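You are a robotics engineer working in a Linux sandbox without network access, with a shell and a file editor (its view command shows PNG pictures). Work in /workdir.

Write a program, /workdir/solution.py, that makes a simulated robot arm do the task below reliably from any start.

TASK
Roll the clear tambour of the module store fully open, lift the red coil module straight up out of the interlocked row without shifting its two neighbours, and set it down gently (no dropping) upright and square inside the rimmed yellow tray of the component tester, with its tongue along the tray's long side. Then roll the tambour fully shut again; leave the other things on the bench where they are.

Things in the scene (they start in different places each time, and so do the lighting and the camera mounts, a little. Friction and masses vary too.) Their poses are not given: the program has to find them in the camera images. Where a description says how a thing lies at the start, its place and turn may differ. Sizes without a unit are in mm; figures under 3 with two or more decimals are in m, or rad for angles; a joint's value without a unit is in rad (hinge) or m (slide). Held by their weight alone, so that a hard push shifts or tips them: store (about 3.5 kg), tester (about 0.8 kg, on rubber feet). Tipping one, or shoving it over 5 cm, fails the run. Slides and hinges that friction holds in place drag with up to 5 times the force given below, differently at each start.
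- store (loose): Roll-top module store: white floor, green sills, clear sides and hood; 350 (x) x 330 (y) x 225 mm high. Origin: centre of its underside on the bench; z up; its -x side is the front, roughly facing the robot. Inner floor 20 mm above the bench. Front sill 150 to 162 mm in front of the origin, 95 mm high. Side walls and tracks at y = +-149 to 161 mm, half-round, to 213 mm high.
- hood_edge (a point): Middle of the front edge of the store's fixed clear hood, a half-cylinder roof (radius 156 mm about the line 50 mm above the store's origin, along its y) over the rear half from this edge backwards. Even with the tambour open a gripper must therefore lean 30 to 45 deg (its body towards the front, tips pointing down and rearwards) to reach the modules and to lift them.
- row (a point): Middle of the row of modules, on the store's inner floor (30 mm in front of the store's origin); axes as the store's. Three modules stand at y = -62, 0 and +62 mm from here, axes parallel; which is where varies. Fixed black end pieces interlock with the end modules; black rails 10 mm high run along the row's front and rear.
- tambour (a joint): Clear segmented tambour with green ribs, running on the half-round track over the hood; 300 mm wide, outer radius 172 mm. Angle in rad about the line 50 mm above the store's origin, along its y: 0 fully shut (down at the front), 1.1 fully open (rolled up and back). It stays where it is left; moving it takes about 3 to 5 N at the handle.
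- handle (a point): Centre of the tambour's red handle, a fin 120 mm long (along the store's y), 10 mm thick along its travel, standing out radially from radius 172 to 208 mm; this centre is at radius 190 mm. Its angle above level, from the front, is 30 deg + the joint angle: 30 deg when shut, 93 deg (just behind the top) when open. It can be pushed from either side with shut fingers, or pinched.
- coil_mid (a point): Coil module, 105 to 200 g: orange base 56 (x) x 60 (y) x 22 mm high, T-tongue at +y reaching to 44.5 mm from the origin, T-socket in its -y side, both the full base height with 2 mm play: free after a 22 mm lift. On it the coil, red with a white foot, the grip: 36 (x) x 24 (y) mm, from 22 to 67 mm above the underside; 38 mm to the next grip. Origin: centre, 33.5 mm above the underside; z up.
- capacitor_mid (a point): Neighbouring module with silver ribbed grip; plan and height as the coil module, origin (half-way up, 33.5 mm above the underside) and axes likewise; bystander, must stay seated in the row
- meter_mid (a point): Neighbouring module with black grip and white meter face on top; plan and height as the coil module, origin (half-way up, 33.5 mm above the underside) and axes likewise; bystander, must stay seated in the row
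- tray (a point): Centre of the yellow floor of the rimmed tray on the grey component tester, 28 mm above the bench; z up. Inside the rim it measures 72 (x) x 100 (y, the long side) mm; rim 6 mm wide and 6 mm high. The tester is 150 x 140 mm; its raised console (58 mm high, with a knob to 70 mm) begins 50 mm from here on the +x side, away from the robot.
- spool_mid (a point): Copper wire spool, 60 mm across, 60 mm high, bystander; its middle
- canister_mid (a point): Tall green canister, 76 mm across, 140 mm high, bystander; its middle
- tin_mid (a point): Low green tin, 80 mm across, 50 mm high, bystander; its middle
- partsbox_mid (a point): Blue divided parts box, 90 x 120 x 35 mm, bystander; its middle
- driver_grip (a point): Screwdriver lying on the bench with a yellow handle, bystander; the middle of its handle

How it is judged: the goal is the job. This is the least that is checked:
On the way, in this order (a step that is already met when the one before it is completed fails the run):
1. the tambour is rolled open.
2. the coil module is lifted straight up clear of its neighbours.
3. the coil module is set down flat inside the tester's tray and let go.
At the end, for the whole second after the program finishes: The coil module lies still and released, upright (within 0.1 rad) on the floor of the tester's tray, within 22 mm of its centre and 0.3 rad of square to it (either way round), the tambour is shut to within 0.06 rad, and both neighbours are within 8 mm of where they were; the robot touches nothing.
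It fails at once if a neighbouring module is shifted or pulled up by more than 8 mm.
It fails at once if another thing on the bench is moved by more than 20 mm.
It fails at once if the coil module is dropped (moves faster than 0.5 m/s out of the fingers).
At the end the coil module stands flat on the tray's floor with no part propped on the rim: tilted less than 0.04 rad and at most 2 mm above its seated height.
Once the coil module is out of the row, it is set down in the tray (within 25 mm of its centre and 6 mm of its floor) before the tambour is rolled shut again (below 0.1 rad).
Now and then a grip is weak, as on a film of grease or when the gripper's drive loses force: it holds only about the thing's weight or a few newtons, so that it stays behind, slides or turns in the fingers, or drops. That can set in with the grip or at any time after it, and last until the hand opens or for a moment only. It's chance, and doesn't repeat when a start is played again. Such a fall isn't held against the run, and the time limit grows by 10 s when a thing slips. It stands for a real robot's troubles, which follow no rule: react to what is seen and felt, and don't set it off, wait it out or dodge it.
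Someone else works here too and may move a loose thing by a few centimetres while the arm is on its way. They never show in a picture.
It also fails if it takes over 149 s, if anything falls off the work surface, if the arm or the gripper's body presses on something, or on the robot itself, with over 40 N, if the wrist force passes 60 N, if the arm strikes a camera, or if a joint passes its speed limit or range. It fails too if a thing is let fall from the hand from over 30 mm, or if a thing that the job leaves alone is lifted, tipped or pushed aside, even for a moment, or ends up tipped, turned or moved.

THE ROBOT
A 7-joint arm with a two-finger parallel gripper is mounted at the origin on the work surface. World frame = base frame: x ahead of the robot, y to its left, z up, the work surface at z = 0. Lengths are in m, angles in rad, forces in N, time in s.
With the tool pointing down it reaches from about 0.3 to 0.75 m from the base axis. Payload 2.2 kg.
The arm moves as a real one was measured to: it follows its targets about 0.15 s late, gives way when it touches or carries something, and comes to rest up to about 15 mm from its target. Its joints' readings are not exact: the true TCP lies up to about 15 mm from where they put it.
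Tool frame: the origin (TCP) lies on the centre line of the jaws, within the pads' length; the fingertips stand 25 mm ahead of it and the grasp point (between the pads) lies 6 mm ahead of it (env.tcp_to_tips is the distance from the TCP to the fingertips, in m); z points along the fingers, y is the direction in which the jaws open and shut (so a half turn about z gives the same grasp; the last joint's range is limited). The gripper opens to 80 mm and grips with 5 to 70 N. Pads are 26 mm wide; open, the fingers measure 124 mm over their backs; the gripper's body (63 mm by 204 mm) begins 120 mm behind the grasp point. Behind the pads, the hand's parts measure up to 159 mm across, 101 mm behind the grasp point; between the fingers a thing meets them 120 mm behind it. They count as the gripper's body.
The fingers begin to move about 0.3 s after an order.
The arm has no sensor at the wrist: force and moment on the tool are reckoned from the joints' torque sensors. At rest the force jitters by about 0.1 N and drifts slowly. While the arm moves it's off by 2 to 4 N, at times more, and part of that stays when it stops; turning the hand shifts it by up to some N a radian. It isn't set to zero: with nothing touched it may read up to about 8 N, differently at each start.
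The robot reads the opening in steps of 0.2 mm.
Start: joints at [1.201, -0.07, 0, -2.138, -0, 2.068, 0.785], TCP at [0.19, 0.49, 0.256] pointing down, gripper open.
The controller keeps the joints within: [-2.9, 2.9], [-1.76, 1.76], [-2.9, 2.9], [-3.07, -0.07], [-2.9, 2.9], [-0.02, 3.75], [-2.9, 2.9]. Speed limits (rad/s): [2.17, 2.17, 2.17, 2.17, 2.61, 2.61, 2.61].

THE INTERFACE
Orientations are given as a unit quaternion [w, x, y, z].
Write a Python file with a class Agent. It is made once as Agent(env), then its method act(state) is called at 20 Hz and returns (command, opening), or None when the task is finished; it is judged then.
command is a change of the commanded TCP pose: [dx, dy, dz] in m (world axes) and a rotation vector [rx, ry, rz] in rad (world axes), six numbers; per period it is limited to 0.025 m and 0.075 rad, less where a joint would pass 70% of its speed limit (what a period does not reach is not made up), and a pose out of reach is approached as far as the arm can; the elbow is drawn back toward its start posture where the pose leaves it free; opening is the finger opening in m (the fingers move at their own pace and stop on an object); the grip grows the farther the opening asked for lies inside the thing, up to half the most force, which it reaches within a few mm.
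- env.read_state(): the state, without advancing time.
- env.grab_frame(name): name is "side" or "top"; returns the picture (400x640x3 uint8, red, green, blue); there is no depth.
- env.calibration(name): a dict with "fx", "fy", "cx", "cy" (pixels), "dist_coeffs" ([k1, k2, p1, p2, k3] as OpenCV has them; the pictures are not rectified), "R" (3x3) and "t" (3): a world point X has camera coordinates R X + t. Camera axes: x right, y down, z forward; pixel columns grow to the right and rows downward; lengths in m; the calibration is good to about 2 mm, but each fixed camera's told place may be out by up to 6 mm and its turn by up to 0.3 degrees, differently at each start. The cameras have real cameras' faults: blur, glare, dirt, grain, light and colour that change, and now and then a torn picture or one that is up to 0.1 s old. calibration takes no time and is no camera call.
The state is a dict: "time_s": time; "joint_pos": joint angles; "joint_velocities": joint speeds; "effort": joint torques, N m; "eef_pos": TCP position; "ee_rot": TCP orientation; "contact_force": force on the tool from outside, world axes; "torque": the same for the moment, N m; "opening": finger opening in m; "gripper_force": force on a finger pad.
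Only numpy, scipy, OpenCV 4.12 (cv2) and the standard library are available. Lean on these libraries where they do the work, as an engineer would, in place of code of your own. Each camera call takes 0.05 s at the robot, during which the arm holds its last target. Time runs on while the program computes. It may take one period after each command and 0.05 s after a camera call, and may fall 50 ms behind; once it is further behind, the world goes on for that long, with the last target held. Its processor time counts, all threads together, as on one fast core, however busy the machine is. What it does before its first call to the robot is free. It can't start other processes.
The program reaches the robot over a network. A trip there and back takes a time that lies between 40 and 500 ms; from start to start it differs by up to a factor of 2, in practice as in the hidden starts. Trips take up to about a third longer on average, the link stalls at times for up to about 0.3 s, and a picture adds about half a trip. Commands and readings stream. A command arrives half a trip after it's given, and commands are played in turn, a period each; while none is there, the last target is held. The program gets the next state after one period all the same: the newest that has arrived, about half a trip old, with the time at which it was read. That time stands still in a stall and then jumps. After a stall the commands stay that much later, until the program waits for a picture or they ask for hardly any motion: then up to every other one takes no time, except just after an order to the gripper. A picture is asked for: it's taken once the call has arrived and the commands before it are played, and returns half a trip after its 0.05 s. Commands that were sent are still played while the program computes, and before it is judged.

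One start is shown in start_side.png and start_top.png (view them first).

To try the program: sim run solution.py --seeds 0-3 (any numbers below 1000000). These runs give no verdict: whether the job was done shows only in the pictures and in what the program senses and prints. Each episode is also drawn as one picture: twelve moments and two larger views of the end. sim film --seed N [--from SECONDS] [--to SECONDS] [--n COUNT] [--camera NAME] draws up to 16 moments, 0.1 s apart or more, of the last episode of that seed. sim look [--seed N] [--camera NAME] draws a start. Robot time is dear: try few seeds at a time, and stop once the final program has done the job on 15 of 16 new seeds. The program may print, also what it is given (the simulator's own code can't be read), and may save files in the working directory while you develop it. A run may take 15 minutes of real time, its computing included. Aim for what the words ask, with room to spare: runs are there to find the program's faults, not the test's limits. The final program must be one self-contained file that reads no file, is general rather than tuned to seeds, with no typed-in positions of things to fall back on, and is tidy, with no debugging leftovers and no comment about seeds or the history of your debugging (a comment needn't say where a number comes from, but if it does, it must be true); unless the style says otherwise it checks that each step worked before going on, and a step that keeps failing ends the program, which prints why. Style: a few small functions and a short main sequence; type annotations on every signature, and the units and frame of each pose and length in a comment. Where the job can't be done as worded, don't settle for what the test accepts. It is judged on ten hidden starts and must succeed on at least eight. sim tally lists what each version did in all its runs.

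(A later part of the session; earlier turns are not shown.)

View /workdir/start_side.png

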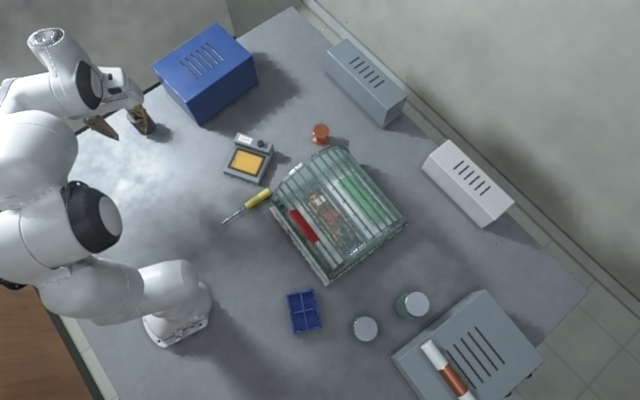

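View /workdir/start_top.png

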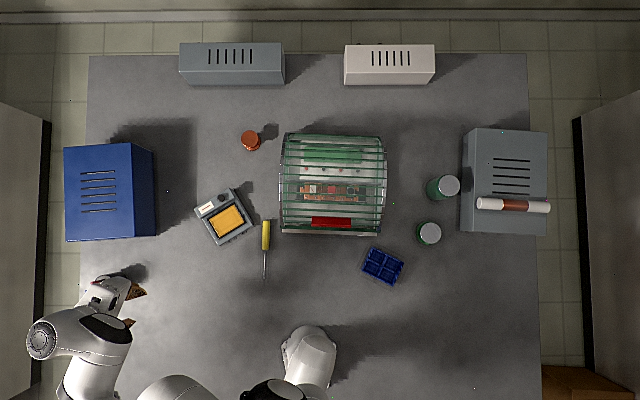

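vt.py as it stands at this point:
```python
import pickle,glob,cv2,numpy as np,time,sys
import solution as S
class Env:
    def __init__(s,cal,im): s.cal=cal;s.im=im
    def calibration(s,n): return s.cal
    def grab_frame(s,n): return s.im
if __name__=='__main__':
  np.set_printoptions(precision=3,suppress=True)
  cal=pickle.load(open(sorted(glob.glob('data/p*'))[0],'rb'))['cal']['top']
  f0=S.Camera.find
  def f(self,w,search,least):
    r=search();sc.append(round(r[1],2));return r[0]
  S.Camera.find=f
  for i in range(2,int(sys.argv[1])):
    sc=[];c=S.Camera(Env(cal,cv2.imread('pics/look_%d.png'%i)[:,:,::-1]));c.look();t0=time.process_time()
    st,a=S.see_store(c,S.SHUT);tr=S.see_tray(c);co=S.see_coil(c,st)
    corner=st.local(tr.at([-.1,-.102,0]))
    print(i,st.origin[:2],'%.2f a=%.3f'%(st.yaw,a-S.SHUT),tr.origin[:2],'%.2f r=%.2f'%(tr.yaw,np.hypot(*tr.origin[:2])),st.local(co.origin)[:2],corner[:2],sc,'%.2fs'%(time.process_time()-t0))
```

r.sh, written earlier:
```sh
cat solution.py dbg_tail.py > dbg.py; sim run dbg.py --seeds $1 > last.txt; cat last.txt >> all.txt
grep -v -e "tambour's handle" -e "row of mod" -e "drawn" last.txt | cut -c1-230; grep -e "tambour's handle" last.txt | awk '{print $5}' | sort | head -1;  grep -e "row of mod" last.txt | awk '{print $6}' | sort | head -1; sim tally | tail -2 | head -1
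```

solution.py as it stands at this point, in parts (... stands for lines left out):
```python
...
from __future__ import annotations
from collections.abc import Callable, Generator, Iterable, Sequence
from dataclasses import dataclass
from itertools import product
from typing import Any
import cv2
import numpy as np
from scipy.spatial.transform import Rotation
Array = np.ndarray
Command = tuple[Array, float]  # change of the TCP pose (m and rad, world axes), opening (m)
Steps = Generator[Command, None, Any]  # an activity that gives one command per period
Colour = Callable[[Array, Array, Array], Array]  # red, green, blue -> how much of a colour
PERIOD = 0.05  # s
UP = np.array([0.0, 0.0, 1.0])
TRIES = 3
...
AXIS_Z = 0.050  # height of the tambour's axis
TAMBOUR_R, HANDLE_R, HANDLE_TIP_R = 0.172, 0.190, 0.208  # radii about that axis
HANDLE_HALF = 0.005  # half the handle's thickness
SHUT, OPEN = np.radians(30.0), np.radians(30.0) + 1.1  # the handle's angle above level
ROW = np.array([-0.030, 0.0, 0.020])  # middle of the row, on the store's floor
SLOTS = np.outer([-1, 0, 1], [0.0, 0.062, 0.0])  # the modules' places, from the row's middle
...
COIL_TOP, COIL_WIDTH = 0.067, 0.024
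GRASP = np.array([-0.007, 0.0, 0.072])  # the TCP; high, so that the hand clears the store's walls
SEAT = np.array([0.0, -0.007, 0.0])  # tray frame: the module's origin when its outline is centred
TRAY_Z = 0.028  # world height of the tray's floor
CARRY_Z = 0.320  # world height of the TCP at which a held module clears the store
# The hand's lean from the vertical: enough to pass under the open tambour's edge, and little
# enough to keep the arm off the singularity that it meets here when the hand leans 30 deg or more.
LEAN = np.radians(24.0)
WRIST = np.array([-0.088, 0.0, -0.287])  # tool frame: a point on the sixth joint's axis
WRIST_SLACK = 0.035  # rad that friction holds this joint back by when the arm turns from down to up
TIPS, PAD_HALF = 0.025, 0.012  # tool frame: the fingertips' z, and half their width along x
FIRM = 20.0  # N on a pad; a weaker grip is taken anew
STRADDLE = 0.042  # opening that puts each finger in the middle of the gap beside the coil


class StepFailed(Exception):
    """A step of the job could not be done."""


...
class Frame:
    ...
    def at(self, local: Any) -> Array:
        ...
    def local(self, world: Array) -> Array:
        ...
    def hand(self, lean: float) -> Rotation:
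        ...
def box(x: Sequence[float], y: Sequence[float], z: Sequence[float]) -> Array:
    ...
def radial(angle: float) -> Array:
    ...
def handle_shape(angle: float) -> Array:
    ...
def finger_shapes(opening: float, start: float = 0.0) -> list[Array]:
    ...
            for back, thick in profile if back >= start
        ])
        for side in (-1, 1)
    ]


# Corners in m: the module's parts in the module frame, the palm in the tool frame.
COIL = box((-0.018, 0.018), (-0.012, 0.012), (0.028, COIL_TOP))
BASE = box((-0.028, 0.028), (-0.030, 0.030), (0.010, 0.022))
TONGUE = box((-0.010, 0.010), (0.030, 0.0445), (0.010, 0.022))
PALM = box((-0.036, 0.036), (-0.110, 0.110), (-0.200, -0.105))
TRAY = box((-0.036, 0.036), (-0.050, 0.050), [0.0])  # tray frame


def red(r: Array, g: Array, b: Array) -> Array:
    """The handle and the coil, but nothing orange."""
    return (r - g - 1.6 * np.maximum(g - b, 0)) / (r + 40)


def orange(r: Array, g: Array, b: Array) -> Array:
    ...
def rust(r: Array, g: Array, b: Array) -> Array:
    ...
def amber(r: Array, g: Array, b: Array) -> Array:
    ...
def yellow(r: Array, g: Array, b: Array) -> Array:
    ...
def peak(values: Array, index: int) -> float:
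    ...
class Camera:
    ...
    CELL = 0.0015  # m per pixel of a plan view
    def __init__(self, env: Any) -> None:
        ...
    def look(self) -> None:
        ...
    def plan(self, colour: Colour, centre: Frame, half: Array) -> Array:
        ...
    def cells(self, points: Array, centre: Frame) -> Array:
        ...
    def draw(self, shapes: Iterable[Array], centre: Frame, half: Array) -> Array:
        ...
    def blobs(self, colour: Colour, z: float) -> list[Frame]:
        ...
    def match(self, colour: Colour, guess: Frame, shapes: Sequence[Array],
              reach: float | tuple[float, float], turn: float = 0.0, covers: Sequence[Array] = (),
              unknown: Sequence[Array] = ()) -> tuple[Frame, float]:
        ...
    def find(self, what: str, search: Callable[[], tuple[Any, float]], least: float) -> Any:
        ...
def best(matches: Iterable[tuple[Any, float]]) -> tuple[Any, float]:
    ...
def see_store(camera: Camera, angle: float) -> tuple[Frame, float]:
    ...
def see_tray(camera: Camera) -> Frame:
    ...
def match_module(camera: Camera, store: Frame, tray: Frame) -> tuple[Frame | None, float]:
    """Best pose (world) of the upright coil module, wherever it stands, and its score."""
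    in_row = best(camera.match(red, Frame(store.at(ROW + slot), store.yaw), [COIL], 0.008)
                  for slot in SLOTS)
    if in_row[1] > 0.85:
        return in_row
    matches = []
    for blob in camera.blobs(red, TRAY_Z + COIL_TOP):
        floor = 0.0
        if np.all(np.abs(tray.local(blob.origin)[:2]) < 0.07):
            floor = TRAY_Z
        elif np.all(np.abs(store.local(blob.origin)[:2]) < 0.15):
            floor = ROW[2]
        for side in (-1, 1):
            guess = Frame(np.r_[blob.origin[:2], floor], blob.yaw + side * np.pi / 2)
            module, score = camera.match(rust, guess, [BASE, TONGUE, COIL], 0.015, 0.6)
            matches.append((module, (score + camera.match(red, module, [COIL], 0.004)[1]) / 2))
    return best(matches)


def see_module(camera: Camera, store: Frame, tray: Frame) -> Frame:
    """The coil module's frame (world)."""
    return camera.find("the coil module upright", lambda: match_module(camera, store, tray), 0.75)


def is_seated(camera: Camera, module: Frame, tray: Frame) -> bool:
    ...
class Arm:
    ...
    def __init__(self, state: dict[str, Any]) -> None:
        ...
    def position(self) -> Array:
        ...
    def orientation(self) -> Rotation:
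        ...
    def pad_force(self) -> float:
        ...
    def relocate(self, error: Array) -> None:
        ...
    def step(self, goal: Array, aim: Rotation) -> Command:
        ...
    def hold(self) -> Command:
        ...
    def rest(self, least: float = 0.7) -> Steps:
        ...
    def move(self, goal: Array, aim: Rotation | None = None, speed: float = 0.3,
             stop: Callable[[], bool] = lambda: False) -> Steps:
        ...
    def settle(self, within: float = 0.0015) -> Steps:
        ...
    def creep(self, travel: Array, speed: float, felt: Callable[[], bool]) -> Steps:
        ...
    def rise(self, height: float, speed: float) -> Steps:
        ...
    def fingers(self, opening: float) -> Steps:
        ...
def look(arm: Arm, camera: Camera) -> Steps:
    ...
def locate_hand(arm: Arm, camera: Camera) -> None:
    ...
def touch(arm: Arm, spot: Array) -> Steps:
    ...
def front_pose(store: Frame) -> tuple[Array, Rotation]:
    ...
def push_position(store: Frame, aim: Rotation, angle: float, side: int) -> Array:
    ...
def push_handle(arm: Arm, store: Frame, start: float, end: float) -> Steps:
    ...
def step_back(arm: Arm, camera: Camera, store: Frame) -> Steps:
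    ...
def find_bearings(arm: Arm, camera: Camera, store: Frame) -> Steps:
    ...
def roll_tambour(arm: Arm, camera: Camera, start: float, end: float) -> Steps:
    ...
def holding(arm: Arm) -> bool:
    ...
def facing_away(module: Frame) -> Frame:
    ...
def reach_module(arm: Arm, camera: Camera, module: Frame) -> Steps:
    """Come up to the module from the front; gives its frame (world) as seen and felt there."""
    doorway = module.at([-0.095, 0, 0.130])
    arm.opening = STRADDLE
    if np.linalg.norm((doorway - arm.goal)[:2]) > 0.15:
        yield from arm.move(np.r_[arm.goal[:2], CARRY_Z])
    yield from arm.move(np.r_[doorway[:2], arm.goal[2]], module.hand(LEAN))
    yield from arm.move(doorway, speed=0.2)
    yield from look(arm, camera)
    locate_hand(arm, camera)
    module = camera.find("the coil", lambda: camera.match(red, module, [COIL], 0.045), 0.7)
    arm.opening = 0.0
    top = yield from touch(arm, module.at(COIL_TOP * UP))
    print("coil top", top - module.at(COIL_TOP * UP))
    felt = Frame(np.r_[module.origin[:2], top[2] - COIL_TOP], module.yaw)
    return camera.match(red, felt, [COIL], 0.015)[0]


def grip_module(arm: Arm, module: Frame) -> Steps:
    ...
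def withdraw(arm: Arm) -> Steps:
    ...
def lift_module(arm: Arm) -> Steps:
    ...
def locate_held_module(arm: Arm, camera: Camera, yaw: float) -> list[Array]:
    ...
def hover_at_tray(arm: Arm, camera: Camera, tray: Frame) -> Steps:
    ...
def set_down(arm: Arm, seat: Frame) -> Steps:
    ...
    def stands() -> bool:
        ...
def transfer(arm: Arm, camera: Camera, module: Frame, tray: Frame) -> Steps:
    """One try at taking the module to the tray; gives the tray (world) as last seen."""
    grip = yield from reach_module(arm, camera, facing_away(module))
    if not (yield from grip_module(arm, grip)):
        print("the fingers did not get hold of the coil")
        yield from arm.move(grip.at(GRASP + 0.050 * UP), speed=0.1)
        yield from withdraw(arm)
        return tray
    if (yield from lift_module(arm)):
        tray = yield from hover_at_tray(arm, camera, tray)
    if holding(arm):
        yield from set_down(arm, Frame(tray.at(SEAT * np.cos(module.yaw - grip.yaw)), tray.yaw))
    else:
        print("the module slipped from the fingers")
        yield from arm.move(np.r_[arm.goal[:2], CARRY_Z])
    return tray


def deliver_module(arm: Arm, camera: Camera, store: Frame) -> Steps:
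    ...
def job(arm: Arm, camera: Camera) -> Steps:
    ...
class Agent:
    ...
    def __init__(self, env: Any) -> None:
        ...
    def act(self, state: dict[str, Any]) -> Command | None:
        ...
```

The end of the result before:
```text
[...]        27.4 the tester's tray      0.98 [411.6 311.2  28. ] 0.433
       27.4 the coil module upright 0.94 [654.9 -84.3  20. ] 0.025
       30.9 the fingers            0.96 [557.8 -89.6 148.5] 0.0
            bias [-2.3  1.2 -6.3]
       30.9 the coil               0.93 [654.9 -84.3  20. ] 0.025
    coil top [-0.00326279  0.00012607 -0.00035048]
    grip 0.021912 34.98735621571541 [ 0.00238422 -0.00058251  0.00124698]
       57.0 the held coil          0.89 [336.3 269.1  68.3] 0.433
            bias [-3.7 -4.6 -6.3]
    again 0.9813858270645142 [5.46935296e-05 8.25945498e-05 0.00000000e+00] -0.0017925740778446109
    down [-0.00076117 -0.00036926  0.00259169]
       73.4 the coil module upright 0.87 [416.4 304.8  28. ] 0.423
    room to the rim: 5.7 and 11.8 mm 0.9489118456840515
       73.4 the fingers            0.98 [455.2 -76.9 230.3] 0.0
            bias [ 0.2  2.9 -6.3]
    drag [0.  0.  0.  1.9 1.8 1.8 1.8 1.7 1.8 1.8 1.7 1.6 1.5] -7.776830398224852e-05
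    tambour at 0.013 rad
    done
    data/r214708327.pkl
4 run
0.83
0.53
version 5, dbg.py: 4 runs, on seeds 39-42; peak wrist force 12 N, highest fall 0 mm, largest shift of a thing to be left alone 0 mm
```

```bash
cd /workdir; cat > t6.py <<'E'
from vt import *
d=pickle.load(open('data/r214674289.pkl','rb'));T=[]
print([(m['shot'],m['colour'],round(m['score'],2)) for m in d['matches'] if m['colour']=='red' and len(m['shapes'][0])==8 and m['a']==(.008,)])
for sh in d['shots'][2:5]:
    c=S.Camera(Env(d['cal'],None));c.picture=sh['pic'].astype('f4');F=S.Frame(np.array([.67,-.16,.08]),-.1);h=np.array([50,100])
    ch=[c.plan(lambda r,g,b:(b,g,r)[i],F,h) for i in range(3)]
    T.append(np.hstack([np.dstack(ch)]+[np.dstack([c.plan(k,F,h)*g]*3) for k,g in((S.red,400),(S.rust,1000))]))
cv2.imwrite('z.png',cv2.resize(np.hstack(T[:2]),None,fx=3,fy=3))
E
python3 t6.py; python3 plot.py data/r214707281.pkl 38 66; mv z.png z2.png; python3 t6.py >/dev/null
```

View /workdir/z.png

View /workdir/z2.png

```text
[(2, 'red', 0.82), (2, 'red', 0.0), (2, 'red', 0.08), (3, 'red', 0.84), (3, 'red', 0.03), (3, 'red', 0.11), (4, 'red', 0.81), (4, 'red', 0.03), (4, 'red', 0.12), (5, 'red', 0.84), (5, 'red', 0.07), (5, 'red', 0.12)]
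[ WARN:0@0.187] global loadsave.cpp:1063 imwrite_ Unsupported depth image for selected encoder is fallbacked to CV_8U.
[ WARN:0@0.191] global loadsave.cpp:1063 imwrite_ Unsupported depth image for selected encoder is fallbacked to CV_8U.
```

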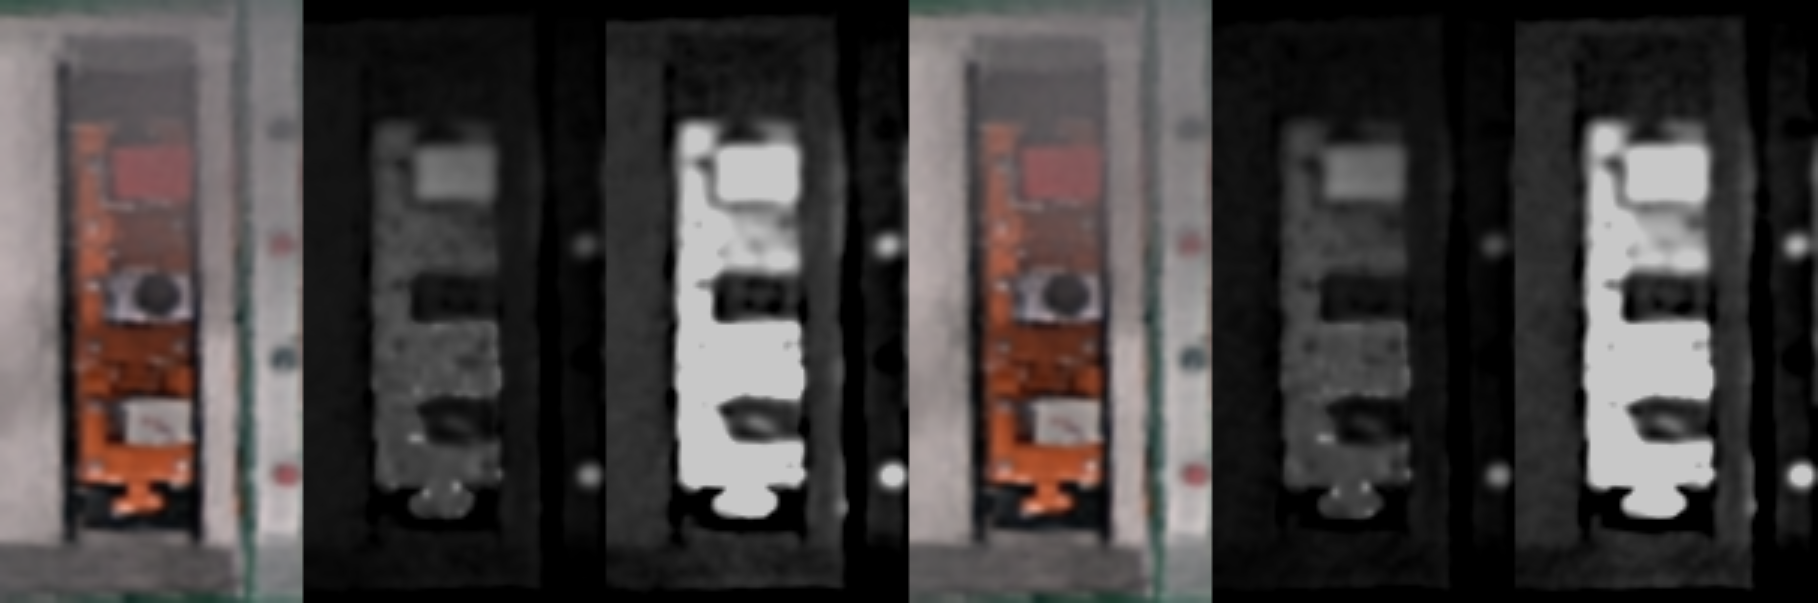

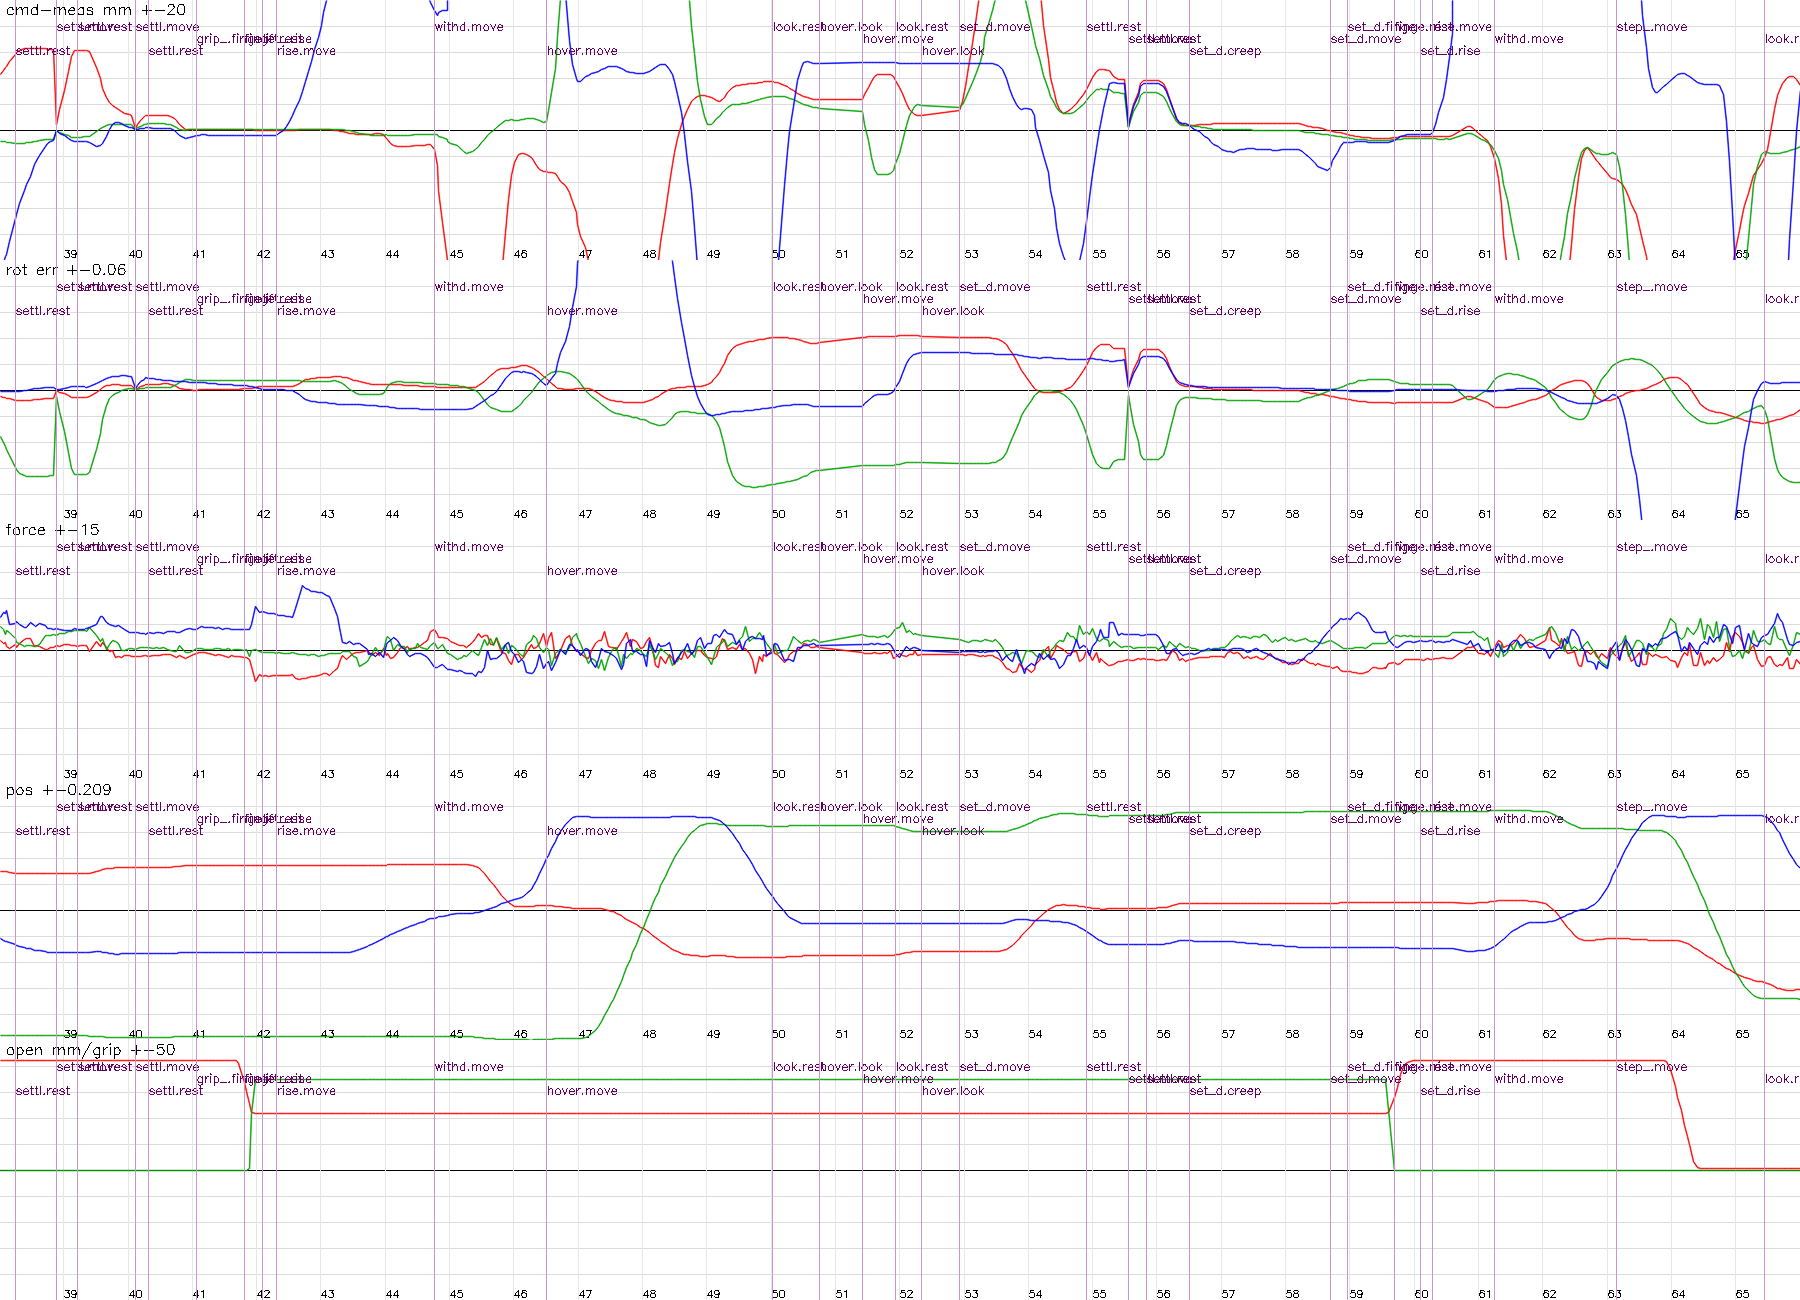

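```bash
cd /workdir; cat > t7.py <<'E'
from vt import *
np.set_printoptions(precision=2,suppress=True,linewidth=200)
T=[]
def mk(k):
    def red(r,g,b): return (r-g-k*np.maximum(g-b,0))/(r+40)
    return red
for f in sorted(glob.glob('data/r*'))[2:]:
    d=pickle.load(open(f,'rb'));c=S.Camera(Env(d['cal'],None));out={}
    for m in d['matches']:
        if m['colour']!='red' or m['shapes'][0][:,1].max()>.02: continue
        c.picture=d['shots'][m['shot']]['pic'].astype('f4')
        if m['a']==(.008,) or m['k']:
            r=[c.match(mk(k),S.Frame(*m['guess']),m['shapes'],*m['a'],**m['k']) for k in(1.6,2.4)]
            out.setdefault('held' if m['k'] else 'slot',[]).append((round(r[0][1],2),round(r[1][1],2))+((tuple((r[0][0].local(r[1][0].origin)[:2]*1e3).round(1).tolist()),) if m['k'] else ()))
    print(f,out)
    ys=[m for m in d['matches'] if m['colour']=='yellow' and m['a']==(.02,)]
    if ys:
        y=ys[-1];tr=S.Frame(*y['res']);c.picture=d['shots'][y['shot']]['pic'].astype('f4');mod=S.Frame(S.Frame(*y['guess']).at(S.SEAT),tr.yaw)
        t0=S.Frame(*[m for m in d['matches'] if m['colour']=='yellow' and m['score']>.9 and m['a']!=(.02,)][-1]['res'])
        print('   rust',t0.local(mod.origin)*1e3,'red',t0.local(c.match(mk(2.4),mod,[S.COIL],.01)[0].origin)*1e3,'tray',t0.local(tr.origin)*1e3)
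        h=np.array([50,50]);im=cv2.resize(np.dstack([c.plan(lambda r,g,b:(b,g,r)[i],t0,h) for i in range(3)]).clip(0,255).astype('u1'),None,fx=4.5,fy=4.5,interpolation=cv2.INTER_CUBIC)
        for F,sh in((t0,[S.TRAY]),(mod,[S.BASE,S.TONGUE,S.COIL])):
            for s in sh: cv2.polylines(im,[cv2.convexHull(((c.cells(F.at(s),t0)+h+.5)*4.5).astype('i4'))],True,(255,255,0))
        T.append(im)
while len(T)%3:T.append(T[0]*0)
cv2.imwrite('z.png',np.vstack([np.hstack(T[i:i+3]) for i in range(0,len(T),3)]))
E
python3 t7.py
```

View /workdir/z.png

```text
data/r214396094.pkl {'slot': [(0.03, 0.05), (0.92, 0.95), (0.15, 0.33), (0.21, 0.33), (0.12, 0.15), (0.1, 0.14)], 'held': [(0.9, 0.93, (0.3, -0.9)), (0.92, 0.92, (0.3, -0.3))]}
   rust [  4.98 -10.99   0.  ] red [ 5.84 -8.5   0.  ] tray [-0.15  0.5   0.  ]
data/r214475601.pkl {'slot': [(0.34, 0.36), (0.96, 0.94), (0.0, 0.33), (0.36, 0.42), (0.96, 0.95), (0.02, 0.34), (0.32, 0.37), (0.18, 0.47), (0.09, 0.33)], 'held': [(0.95, 0.94, (-0.2, -0.0))]}
   rust [ 4.93 -7.93  0.  ] red [ 7.04 -7.05  0.  ] tray [-0.88  0.35  0.  ]
data/r214545081.pkl {'slot': [(0.96, 0.97), (0.25, 0.35), (-0.1, -0.0), (0.17, 0.18), (0.32, 0.44), (-0.06, 0.02)], 'held': [(0.97, 0.97, (0.3, 0.0)), (0.95, 0.95, (0.5, -0.2))]}
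   rust [ 2.1 -8.9  0. ] red [ 4.8  -7.87  0.  ] tray [ 0.25 -0.07  0.  ]
data/r214674289.pkl {'slot': [(0.82, 0.87), (0.0, 0.08), (0.08, 0.18), (0.84, 0.89), (0.03, 0.14), (0.11, 0.16), (0.81, 0.86), (0.03, 0.13), (0.12, 0.18), (0.84, 0.89), (0.07, 0.22), (0.12, 0.17)]}
data/r214707281.pkl {'slot': [(0.94, 0.95), (-0.08, 0.38), (-0.16, 0.17), (0.06, -0.01), (-0.1, 0.29), (-0.14, 0.23)], 'held': [(0.97, 0.95, (-0.6, -0.3)), (0.98, 0.97, (-0.6, -0.2))]}
   rust [ 4.76 -4.26  0.  ] red [ 8.35 -2.47  0.  ] tray [-0.28  0.15  0.  ]
data/r214708327.pkl {'slot': [(-0.07, 0.06), (0.94, 0.96), (0.1, 0.33), (-0.03, 0.18), (-0.03, 0.06), (-0.04, 0.29)], 'held': [(0.89, 0.88, (-0.3, 0.1))]}
   rust [ 1.65 -7.83  0.  ] red [ 1.75 -6.71  0.  ] tray [-0.48  0.18  0.  ]
data/r214708345.pkl {'slot': [(0.96, 0.98), (-0.15, 0.04), (0.01, 0.41), (0.18, 0.06), (-0.12, 0.34), (0.0, 0.42)], 'held': [(0.97, 0.98, (-0.1, -0.1))]}
   rust [ 2.98 -6.06  0.  ] red [ 6.2  -4.36  0.  ] tray [0.03 0.04 0.  ]
```

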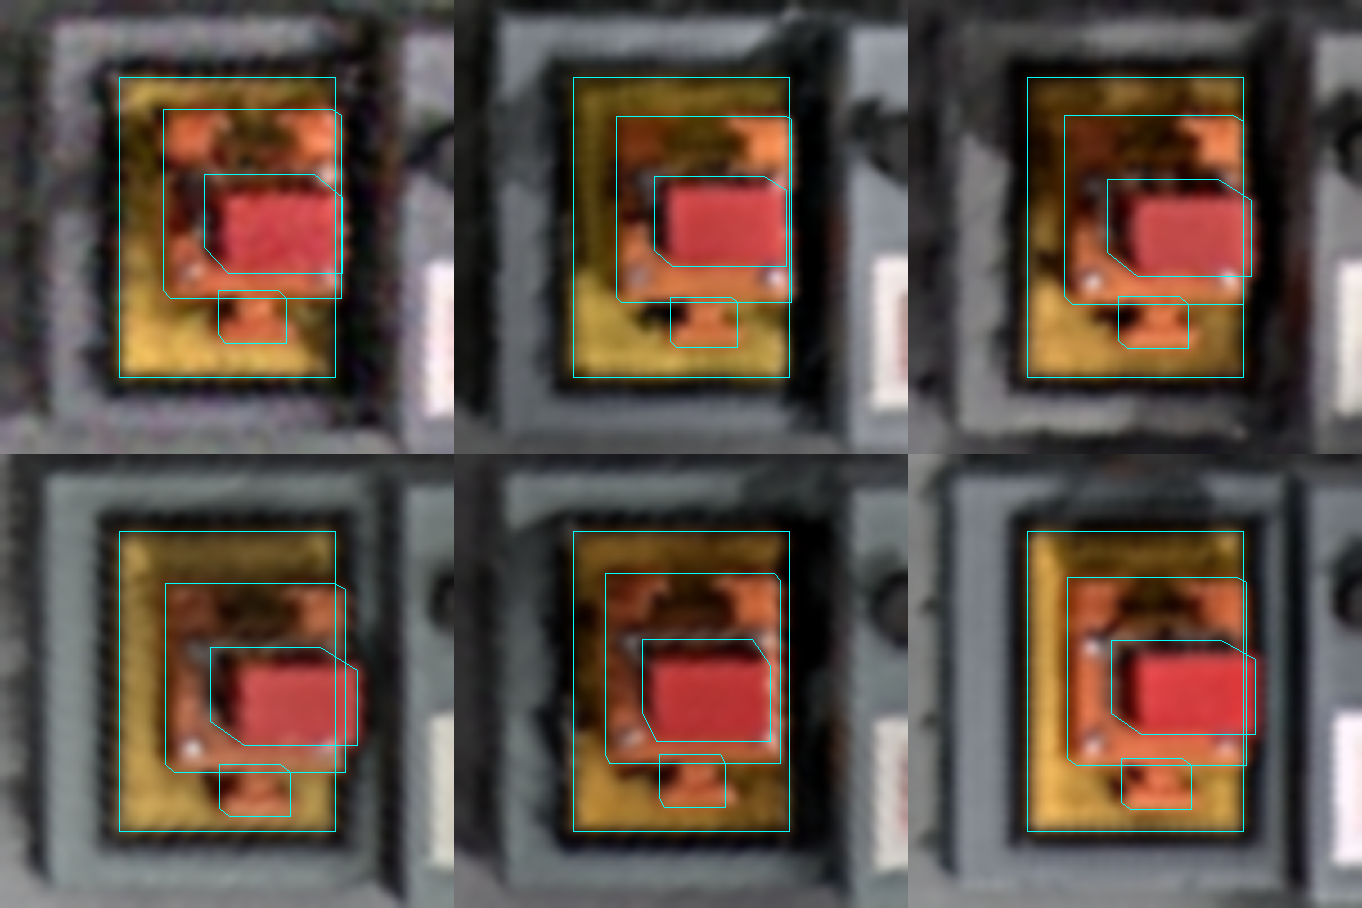

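```bash
cd /workdir; python3 - <<'E'
s=open('solution.py').read()
def rep(a,b):
    global s
    assert s.count(a)==1,(a,s.count(a));s=s.replace(a,b)
rep("1.6 * np.maximum","2 * np.maximum")
rep("if in_row[1] > 0.85:\n        return in_row\n    matches = []","if in_row[1] > 0.7:\n        return in_row\n    matches = [in_row]")
rep("match_module(camera, store, tray), 0.75)","match_module(camera, store, tray), 0.65)")
rep("[COIL], 0.045), 0.7)","[COIL], 0.045), 0.65)")
rep("(0.028, COIL_TOP))","(0.045, COIL_TOP))")
rep("STRADDLE = 0.042","GIVE = np.array([0.0025, 0.0, 0.0])  # tray frame: how far the arm gives way as the module lands\nSTRADDLE = 0.042")
rep("tray.at(SEAT * np.cos(module.yaw - grip.yaw))","tray.at(SEAT * np.cos(module.yaw - grip.yaw) - GIVE)")
open('solution.py','w').write(s)
E
sh r.sh 37-39; sh r.sh 9-12
```

```text
seed 37: ran (89.17 s, 0.72 s of it while the program computed)
  peaks (forces smoothed over 0.04 s; joint_speed as a share of its limit): {'wrist_N': 8.6, 'joint_speed': 0.4}
  printed:
            bias [ 0.   0.  -5.1]
       11.0 the fingers            0.98 [ 327.7 -116.   234.2] 0.0
            bias [ 1.1  6.  -5.1]
            bias [ 1.1  6.  -5.1]
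       11.0 the fingers            0.98 [ 327.6 -116.1  234.2] 0.0
            bias [ 1.1  5.9 -5.1]
    drag [0.  0.  0.  2.5 2.3 2.3 2.2 2.2 2.3 2.4 2.3] 0.004247761215308748
    tambour at 1.111 rad
       26.3 the tester's tray      0.94 [630.8 343.4  28. ] 0.753
       26.3 the coil module upright 0.98 [ 526.6 -182.    20. ] 0.024
       29.5 the fingers            0.94 [ 430.9 -182.7  147.6] 0.0
            bias [ 0.2  4.7 -5.1]
       29.5 the coil               0.98 [ 526.6 -182.1   20. ] 0.024
    coil top [-0.00154862  0.00521551 -0.00047832]
    grip 0.021414 35.00190317630768 [ 1.16090646e-03 -6.51555076e-06 -5.22169506e-04]
       52.1 the held coil          0.93 [559.6 284.3  66.9] 0.753
            bias [-7.2  6.  -5.1]
    again 0.9616334438323975 [0.00105481 0.00106724 0.        ] 0.00412412554025654
    down [ 1.55924446e-03 -6.94765915e-05  9.19830012e-04]
       68.3 the coil module upright 0.92 [639.4 335.7  28. ] 0.778
    room to the rim: 5.9 and 7.9 mm 0.9440401792526245
       68.3 the fingers            0.99 [ 334.8 -120.2  228.5] 0.0
            bias [ 0.7  6.3 -5.1]
    drag [0.  0.  0.  2.4 2.3 2.5 2.6 2.7 2.7 2.6 2.5 2.4 2.3] 0.002848383415830209
    tambour at -0.029 rad
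    done
    data/r214818245.pkl
seed 38: ran (91.51 s, 0.7 s of it while the program computed)
  peaks (forces smoothed over 0.04 s; joint_speed as a share of its limit): {'wrist_N': 9.16, 'joint_speed': 0.39}; upsets: ['tester was moved 34 mm at 2.7 s']
  printed:
            bias [ 0.   0.  -4.9]
       12.1 the fingers            0.97 [ 328.3 -182.6  234.5] 0.0
            bias [ 4.4 12.7 -4.9]
            bias [ 4.4 12.7 -4.9]
       12.1 the fingers            0.98 [ 328.4 -182.9  234.5] 0.0
            bias [ 4.5 12.4 -4.9]
    drag [0.  0.  0.  2.4 2.4 2.4 2.4 2.3 2.4 2.5 2.4 2.3] 0.0029905523039674767
    tambour at 1.102 rad
       28.3 the tester's tray      0.97 [447.6 212.6  28. ] 0.607
       28.3 the coil module upright 0.98 [ 517.7 -260.2   20. ] -0.01
       31.7 the fingers            0.97 [ 421.  -259.   147.9] 0.0
            bias [ 2.4 10.6 -4.9]
       31.7 the coil               0.98 [ 517.9 -260.2   20. ] -0.01
    coil top [-0.00127327  0.00256202 -0.00025205]
    grip 0.021912 34.91506174206734 [ 0.00046849  0.00044914 -0.00050906]
       54.9 the held coil          0.99 [391. 168.  66.] 0.607
            bias [-0.4  3.9 -4.9]
    again 0.9678151607513428 [0.00023316 0.00014305 0.        ] -0.0027195858955383345
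    down [-0.00052226  0.00036484  0.00297386]
       70.5 the coil module upright 0.90 [450.9 209.1  28. ] 0.612
    room to the rim: 7.5 and 10.1 mm 0.9420942068099976
       70.5 the fingers            0.97 [ 326.3 -187.6  228. ] 0.0
            bias [ 2.9 12.  -4.9]
    drag [0.  0.  0.  2.6 2.6 2.6 2.6 2.6 2.6 2.7 2.6 2.5 2.4] 0.00048177097364380183
    tambour at -0.038 rad
    done
    data/r214819679.pkl
seed 39: ran (93.72 s, 0.81 s of it while the program computed)
  peaks (forces smoothed over 0.04 s; joint_speed as a share of its limit): {'wrist_N': 11.69, 'joint_speed': 0.4}
  printed:
            bias [ 0.   0.  -5.9]
       12.3 the fingers            0.85 [ 468.  -133.6  231.6] 0.0
            bias [-2.9  5.2 -5.9]
            bias [-2.9  5.2 -6. ]
       12.3 the fingers            0.85 [ 468.  -133.7  231.4] 0.0
            bias [-2.9  5.1 -6. ]
    drag [0.  0.  0.  1.8 1.7 1.7 1.6 1.7 1.6 1.6] 0.0035544543351719703
    tambour at 1.108 rad
       28.2 the tester's tray      0.98 [433.8 272.5  28. ] 0.888
       28.2 the coil module upright 0.91 [ 664.2 -223.8   20. ] -0.117
       31.8 the fingers            0.91 [ 566.7 -210.3  148.4] 0.0
            bias [-7.2  5.4 -6. ]
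       31.8 the coil               0.89 [ 664.3 -223.9   20. ] -0.117
    coil top [-0.00332279  0.00353373  0.00036447]
    grip 0.021912 34.951643496751785 [-9.45604156e-06 -9.43726685e-05  8.61472023e-04]
       57.0 the held coil          0.96 [380.7 205.   68.9] 0.888
            bias [-8.7 -2.6 -6. ]
    again 0.9820375442504883 [2.24877847e-05 2.45203065e-05 0.00000000e+00] 0.00030781785026190445
    down [-0.0005415   0.00021107  0.00045069]
       72.6 the coil module upright 0.89 [437.3 267.1  28. ] 0.889
    room to the rim: 5.3 and 11.7 mm 0.9562184810638428
       72.6 the fingers            0.90 [ 479.6 -132.6  225.7] 0.0
            bias [-4.5  4.7 -6. ]
    drag [0.  0.  0.  2.  1.9 1.9 1.9 1.9 1.9 1.9 1.8 1.7 1.6] 0.0006789603830138827
    tambour at 0.007 rad
    done
    data/r214822231.pkl
3 run
0.84
0.48
version 6, dbg.py: 3 runs, on seeds 37-39; peak wrist force 12 N, highest fall 0 mm, largest shift of a thing to be left alone 0 mm
seed 9: stopped at 149.01 s: out of time (149.01 s, 1.18 s of it while the program computed)
  peaks (forces smoothed over 0.04 s; joint_speed as a share of its limit): {'wrist_N': 7.77, 'joint_speed': 0.38}; upsets: ['tester was moved 22 mm at 51.5 s']
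  printed:
            bias [ 0.   0.  -6.2]
       11.3 the fingers            0.89 [ 481.9 -110.8  231.6] 0.0
            bias [ 4.5  6.8 -6.2]
            bias [ 4.5  6.8 -6.2]
       11.3 the fingers            0.89 [ 481.8 -110.9  231.6] 0.0
            bias [ 4.5  6.7 -6.2]
    drag [0.  0.  0.  2.5 2.5 2.4 2.4 2.3 2.3 2.4 2.5 2.4 2.3] -0.002123211085762632
    tambour at 1.105 rad
       27.1 the tester's tray      0.97 [618.7 294.8  28. ] 0.751
       27.1 the coil module upright 0.91 [ 674.2 -109.3   20. ] 0.043
       30.4 the fingers            0.90 [ 578.2 -113.9  148.2] 0.0
            bias [ 0.8  7.2 -6.2]
       30.4 the coil               0.83 [ 675.6 -110.1   20. ] 0.043
    coil top [-0.00146967 -0.00023724 -0.00021633]
    grip 0.021912 34.97133895754814 [ 0.00017084 -0.00026478  0.00068283]
       53.0 the held coil          0.78 [551.6 256.3  68. ] 0.751
            bias [-2.8 26.5 -6.2]
    again 0.9023855924606323 [-0.01801232 -0.01042776  0.        ] 0.018004305362701367
       55.1 the held coil          0.89 [544.1 203.3  67.1] 0.769
            bias [-1.5  3.2 -6.2]
    again 0.9633474349975586 [-0.00134428 -0.00076222  0.        ] -0.03175662875175478
    down [0.00086405 0.0004715  0.00095974]
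       71.9 the coil module upright 0.68 [597.8 269.9  28. ] 0.742
    room to the rim: -2.7 and 10.7 mm 0.9334120750427246
       77.9 the fingers            0.46 [527.8 198.3 151.3] 0.0
       77.9 the fingers            0.55 [528.3 200.  151.3] 0.0
            bias [ 0.6 -0.1 -6.2]
       77.9 the coil               0.90 [606.6 278.6  28. ] 0.742
    coil top [-0.00463611 -0.00277966 -0.00042319]
    grip 0.021912 34.94603097438812 [ 2.63201944e-04 -7.76616095e-05  1.56523107e-03]
       99.9 the held coil          0.95 [536.3 226.   68.6] 0.737
            bias [-0.1  1.1 -6.2]
    again 0.9617276191711426 [-7.60958574e-06 -2.46546862e-04  0.00000000e+00] 0.00646123588085179
    down [-1.62733636e-04  4.09828414e-05  1.51297659e-03]
      114.5 the coil module upright 0.68 [596.7 270.4  28. ] 0.778
    room to the rim: -4.3 and 11.0 mm 0.9153342247009277
      120.5 the fingers            0.52 [529.2 197.  150.7] 0.0
            bias [ 2.1 -2.  -6.2]
      120.5 the coil               0.90 [604.2 279.   28. ] 0.778
    coil top [-0.00526244 -0.00396504 -0.00014591]
    grip 0.021912 34.94595006108284 [ 0.00028016 -0.00011573  0.00153428]
      141.9 the held coil          0.84 [536.3 226.5  68.8] 0.743
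            bias [ 0.9 -0.2 -6.2]
    again 0.9564388394355774 [0.00011823 0.00024818 0.        ] 0.0010304471850395291
seed 10: ran (85.97 s, 0.72 s of it while the program computed)
  peaks (forces smoothed over 0.04 s; joint_speed as a share of its limit): {'wrist_N': 8.77, 'joint_speed': 0.39}
  printed:
            bias [ 0.   0.  -6.2]
       10.9 the fingers            0.98 [429.8 -79.5 232.2] 0.0
            bias [-4.2  3.3 -6.2]
            bias [-4.2  3.3 -6.4]
       10.9 the fingers            0.98 [429.9 -79.5 232. ] 0.0
            bias [-4.1  3.3 -6.4]
    drag [0.  0.  2.2 2.4 2.3 2.3 2.3 2.4 2.4 2.4 2.3] 0.005365750729651551
    tambour at 1.108 rad
       26.3 the tester's tray      0.95 [567.7 235.2  28. ] 0.467
       26.3 the coil module upright 0.98 [644.1 -60.3  20. ] -0.168
       29.5 the fingers            0.93 [548.8 -47.2 148.3] 0.0
            bias [-5.7  1.6 -6.4]
       29.5 the coil               0.97 [644.4 -60.1  20. ] -0.168
    coil top [-0.0045755  -0.00091576 -0.00032276]
    grip 0.021912 34.953696727752686 [-3.23950821e-06  2.11063267e-04  9.70355090e-04]
       51.3 the held coil          0.97 [491.7 197.4  67.5] 0.467
            bias [-5.1  0.8 -6.4]
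    again 0.9502769112586975 [2.13927132e-05 6.40097732e-05 0.00000000e+00] 0.00027251617982981813
    down [0.00063618 0.00049303 0.00142987]
       65.9 the coil module upright 0.92 [570.4 229.4  28. ] 0.479
    room to the rim: 7.3 and 11.8 mm 0.9364746809005737
       65.9 the fingers            0.98 [437.7 -83.3 227.5] 0.0
            bias [-3.9  3.4 -6.4]
    drag [0.  0.  0.  2.6 2.6 2.5 2.6 2.6 2.7 2.6 2.5 2.4 2.3] 0.0004756404211867777
    tambour at 0.019 rad
    done
    data/r214888102.pkl
seed 11: ran (97.57 s, 0.81 s of it while the program computed)
  peaks (forces smoothed over 0.04 s; joint_speed as a share of its limit): {'wrist_N': 12.54, 'joint_speed': 0.41}
  printed:
            bias [ 0.   0.  -5.5]
       11.8 the fingers            0.78 [385.9 -36.8 232.5] 0.0
            bias [ -0.1 -22.   -5.5]
            bias [ -0.1 -22.   -5.5]
       11.8 the fingers            0.78 [386.  -36.7 232.5] 0.0
            bias [  0.1 -21.9  -5.5]
    drag [0.  0.  0.  0.  2.6 2.9 2.7 2.4 2.7 2.5 2.4 2.4 2.4] False
    tambour at 1.105 rad
       31.9 the tester's tray      0.93 [459.2 302.   28. ] 0.682
       31.9 the coil module upright 0.98 [595.4   7.5  20. ] -0.202
       35.5 the fingers            0.90 [487.6  46.1 147.9] 0.0
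            bias [-13.9  -1.7  -5.5]
       35.5 the coil               0.98 [595.   7.  20.] -0.202
    coil top [-0.00264864 -0.00143383 -0.00026189]
    grip 0.021912 34.997229874134064 [-0.00021029 -0.00033542  0.00081403]
       59.0 the held coil          0.93 [393.9 251.2  68.2] 0.682
            bias [-12.6  -2.   -5.5]
    again 0.9802539944648743 [-0.00030016 -0.00028156  0.        ] 0.0022333776950835826
    down [ 0.00356446 -0.00033124  0.00451863]
       76.7 the coil module upright 0.89 [465.1 298.7  28. ] 0.714
    room to the rim: 6.0 and 11.9 mm 0.898038923740387
       76.7 the fingers            0.76 [389.2  -8.5 231.3] 0.0
            bias [-11.3   2.2  -5.5]
    drag [0.  0.  0.  2.2 2.3 2.4 2.4 2.5 2.7 2.8 2.7 2.6 2.6] 0.007992323364486067
    tambour at 0.007 rad
    done
    data/r214895772.pkl
seed 12: ran (91.05 s, 0.72 s of it while the program computed)
  peaks (forces smoothed over 0.04 s; joint_speed as a share of its limit): {'wrist_N': 8.26, 'joint_speed': 0.4}
  printed:
            bias [ 0.   0.  -6.4]
       10.8 the fingers            0.97 [415.1  13.6 232.1] 0.0
            bias [-1.2  4.7 -6.4]
            bias [-1.2  4.7 -6.5]
       10.8 the fingers            0.97 [415.1  13.5 232. ] 0.0
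            bias [-1.2  4.6 -6.5]
    drag [0.  0.  0.  2.6 2.5 2.4 2.4 2.3 2.3 2.4 2.4 2.4] 0.006679696089775143
    tambour at 1.102 rad
       28.1 the tester's tray      0.95 [443.1 280.2  28. ] 0.864
       28.1 the coil module upright 0.98 [616.2 -25.   20. ] -0.17
       31.4 the fingers            0.95 [519.8 -10.4 147.9] 0.0
            bias [-3.9  3.1 -6.5]
       31.4 the coil               0.97 [616.1 -24.6  20. ] -0.17
    coil top [-0.00337717 -0.00062882 -0.00074948]
    grip 0.021912 34.8091658949852 [-9.96031206e-06  3.70556477e-04  7.84865396e-04]
       54.4 the held coil          0.97 [386.2 221.4  68.1] 0.864
            bias [-3.4  6.3 -6.5]
    again 0.9523960947990417 [-3.68042501e-05 -1.11495238e-04  0.00000000e+00] -0.0014245343208313388
    down [ 2.82333119e-05  4.70018919e-04 -1.99133990e-05]
       69.8 the coil module upright 0.92 [447.3 275.1  28. ] 0.858
    room to the rim: 6.0 and 11.7 mm 0.9331690073013306
       69.8 the fingers            0.98 [423.4   4.6 225.9] 0.0
            bias [-1.7  5.3 -6.5]
    drag [0.  0.  0.  2.6 2.6 2.6 2.6 2.6 2.7 2.6 2.6 2.5 2.4] 0.001136986263038304
    tambour at -0.008 rad
    done
    data/r214888946.pkl
4 run
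0.84
0.49
version 6, dbg.py: 7 runs, on seeds 9-12,37-39; peak wrist force 12 N, highest fall 0 mm, largest shift of a thing to be left alone 9 mm
```

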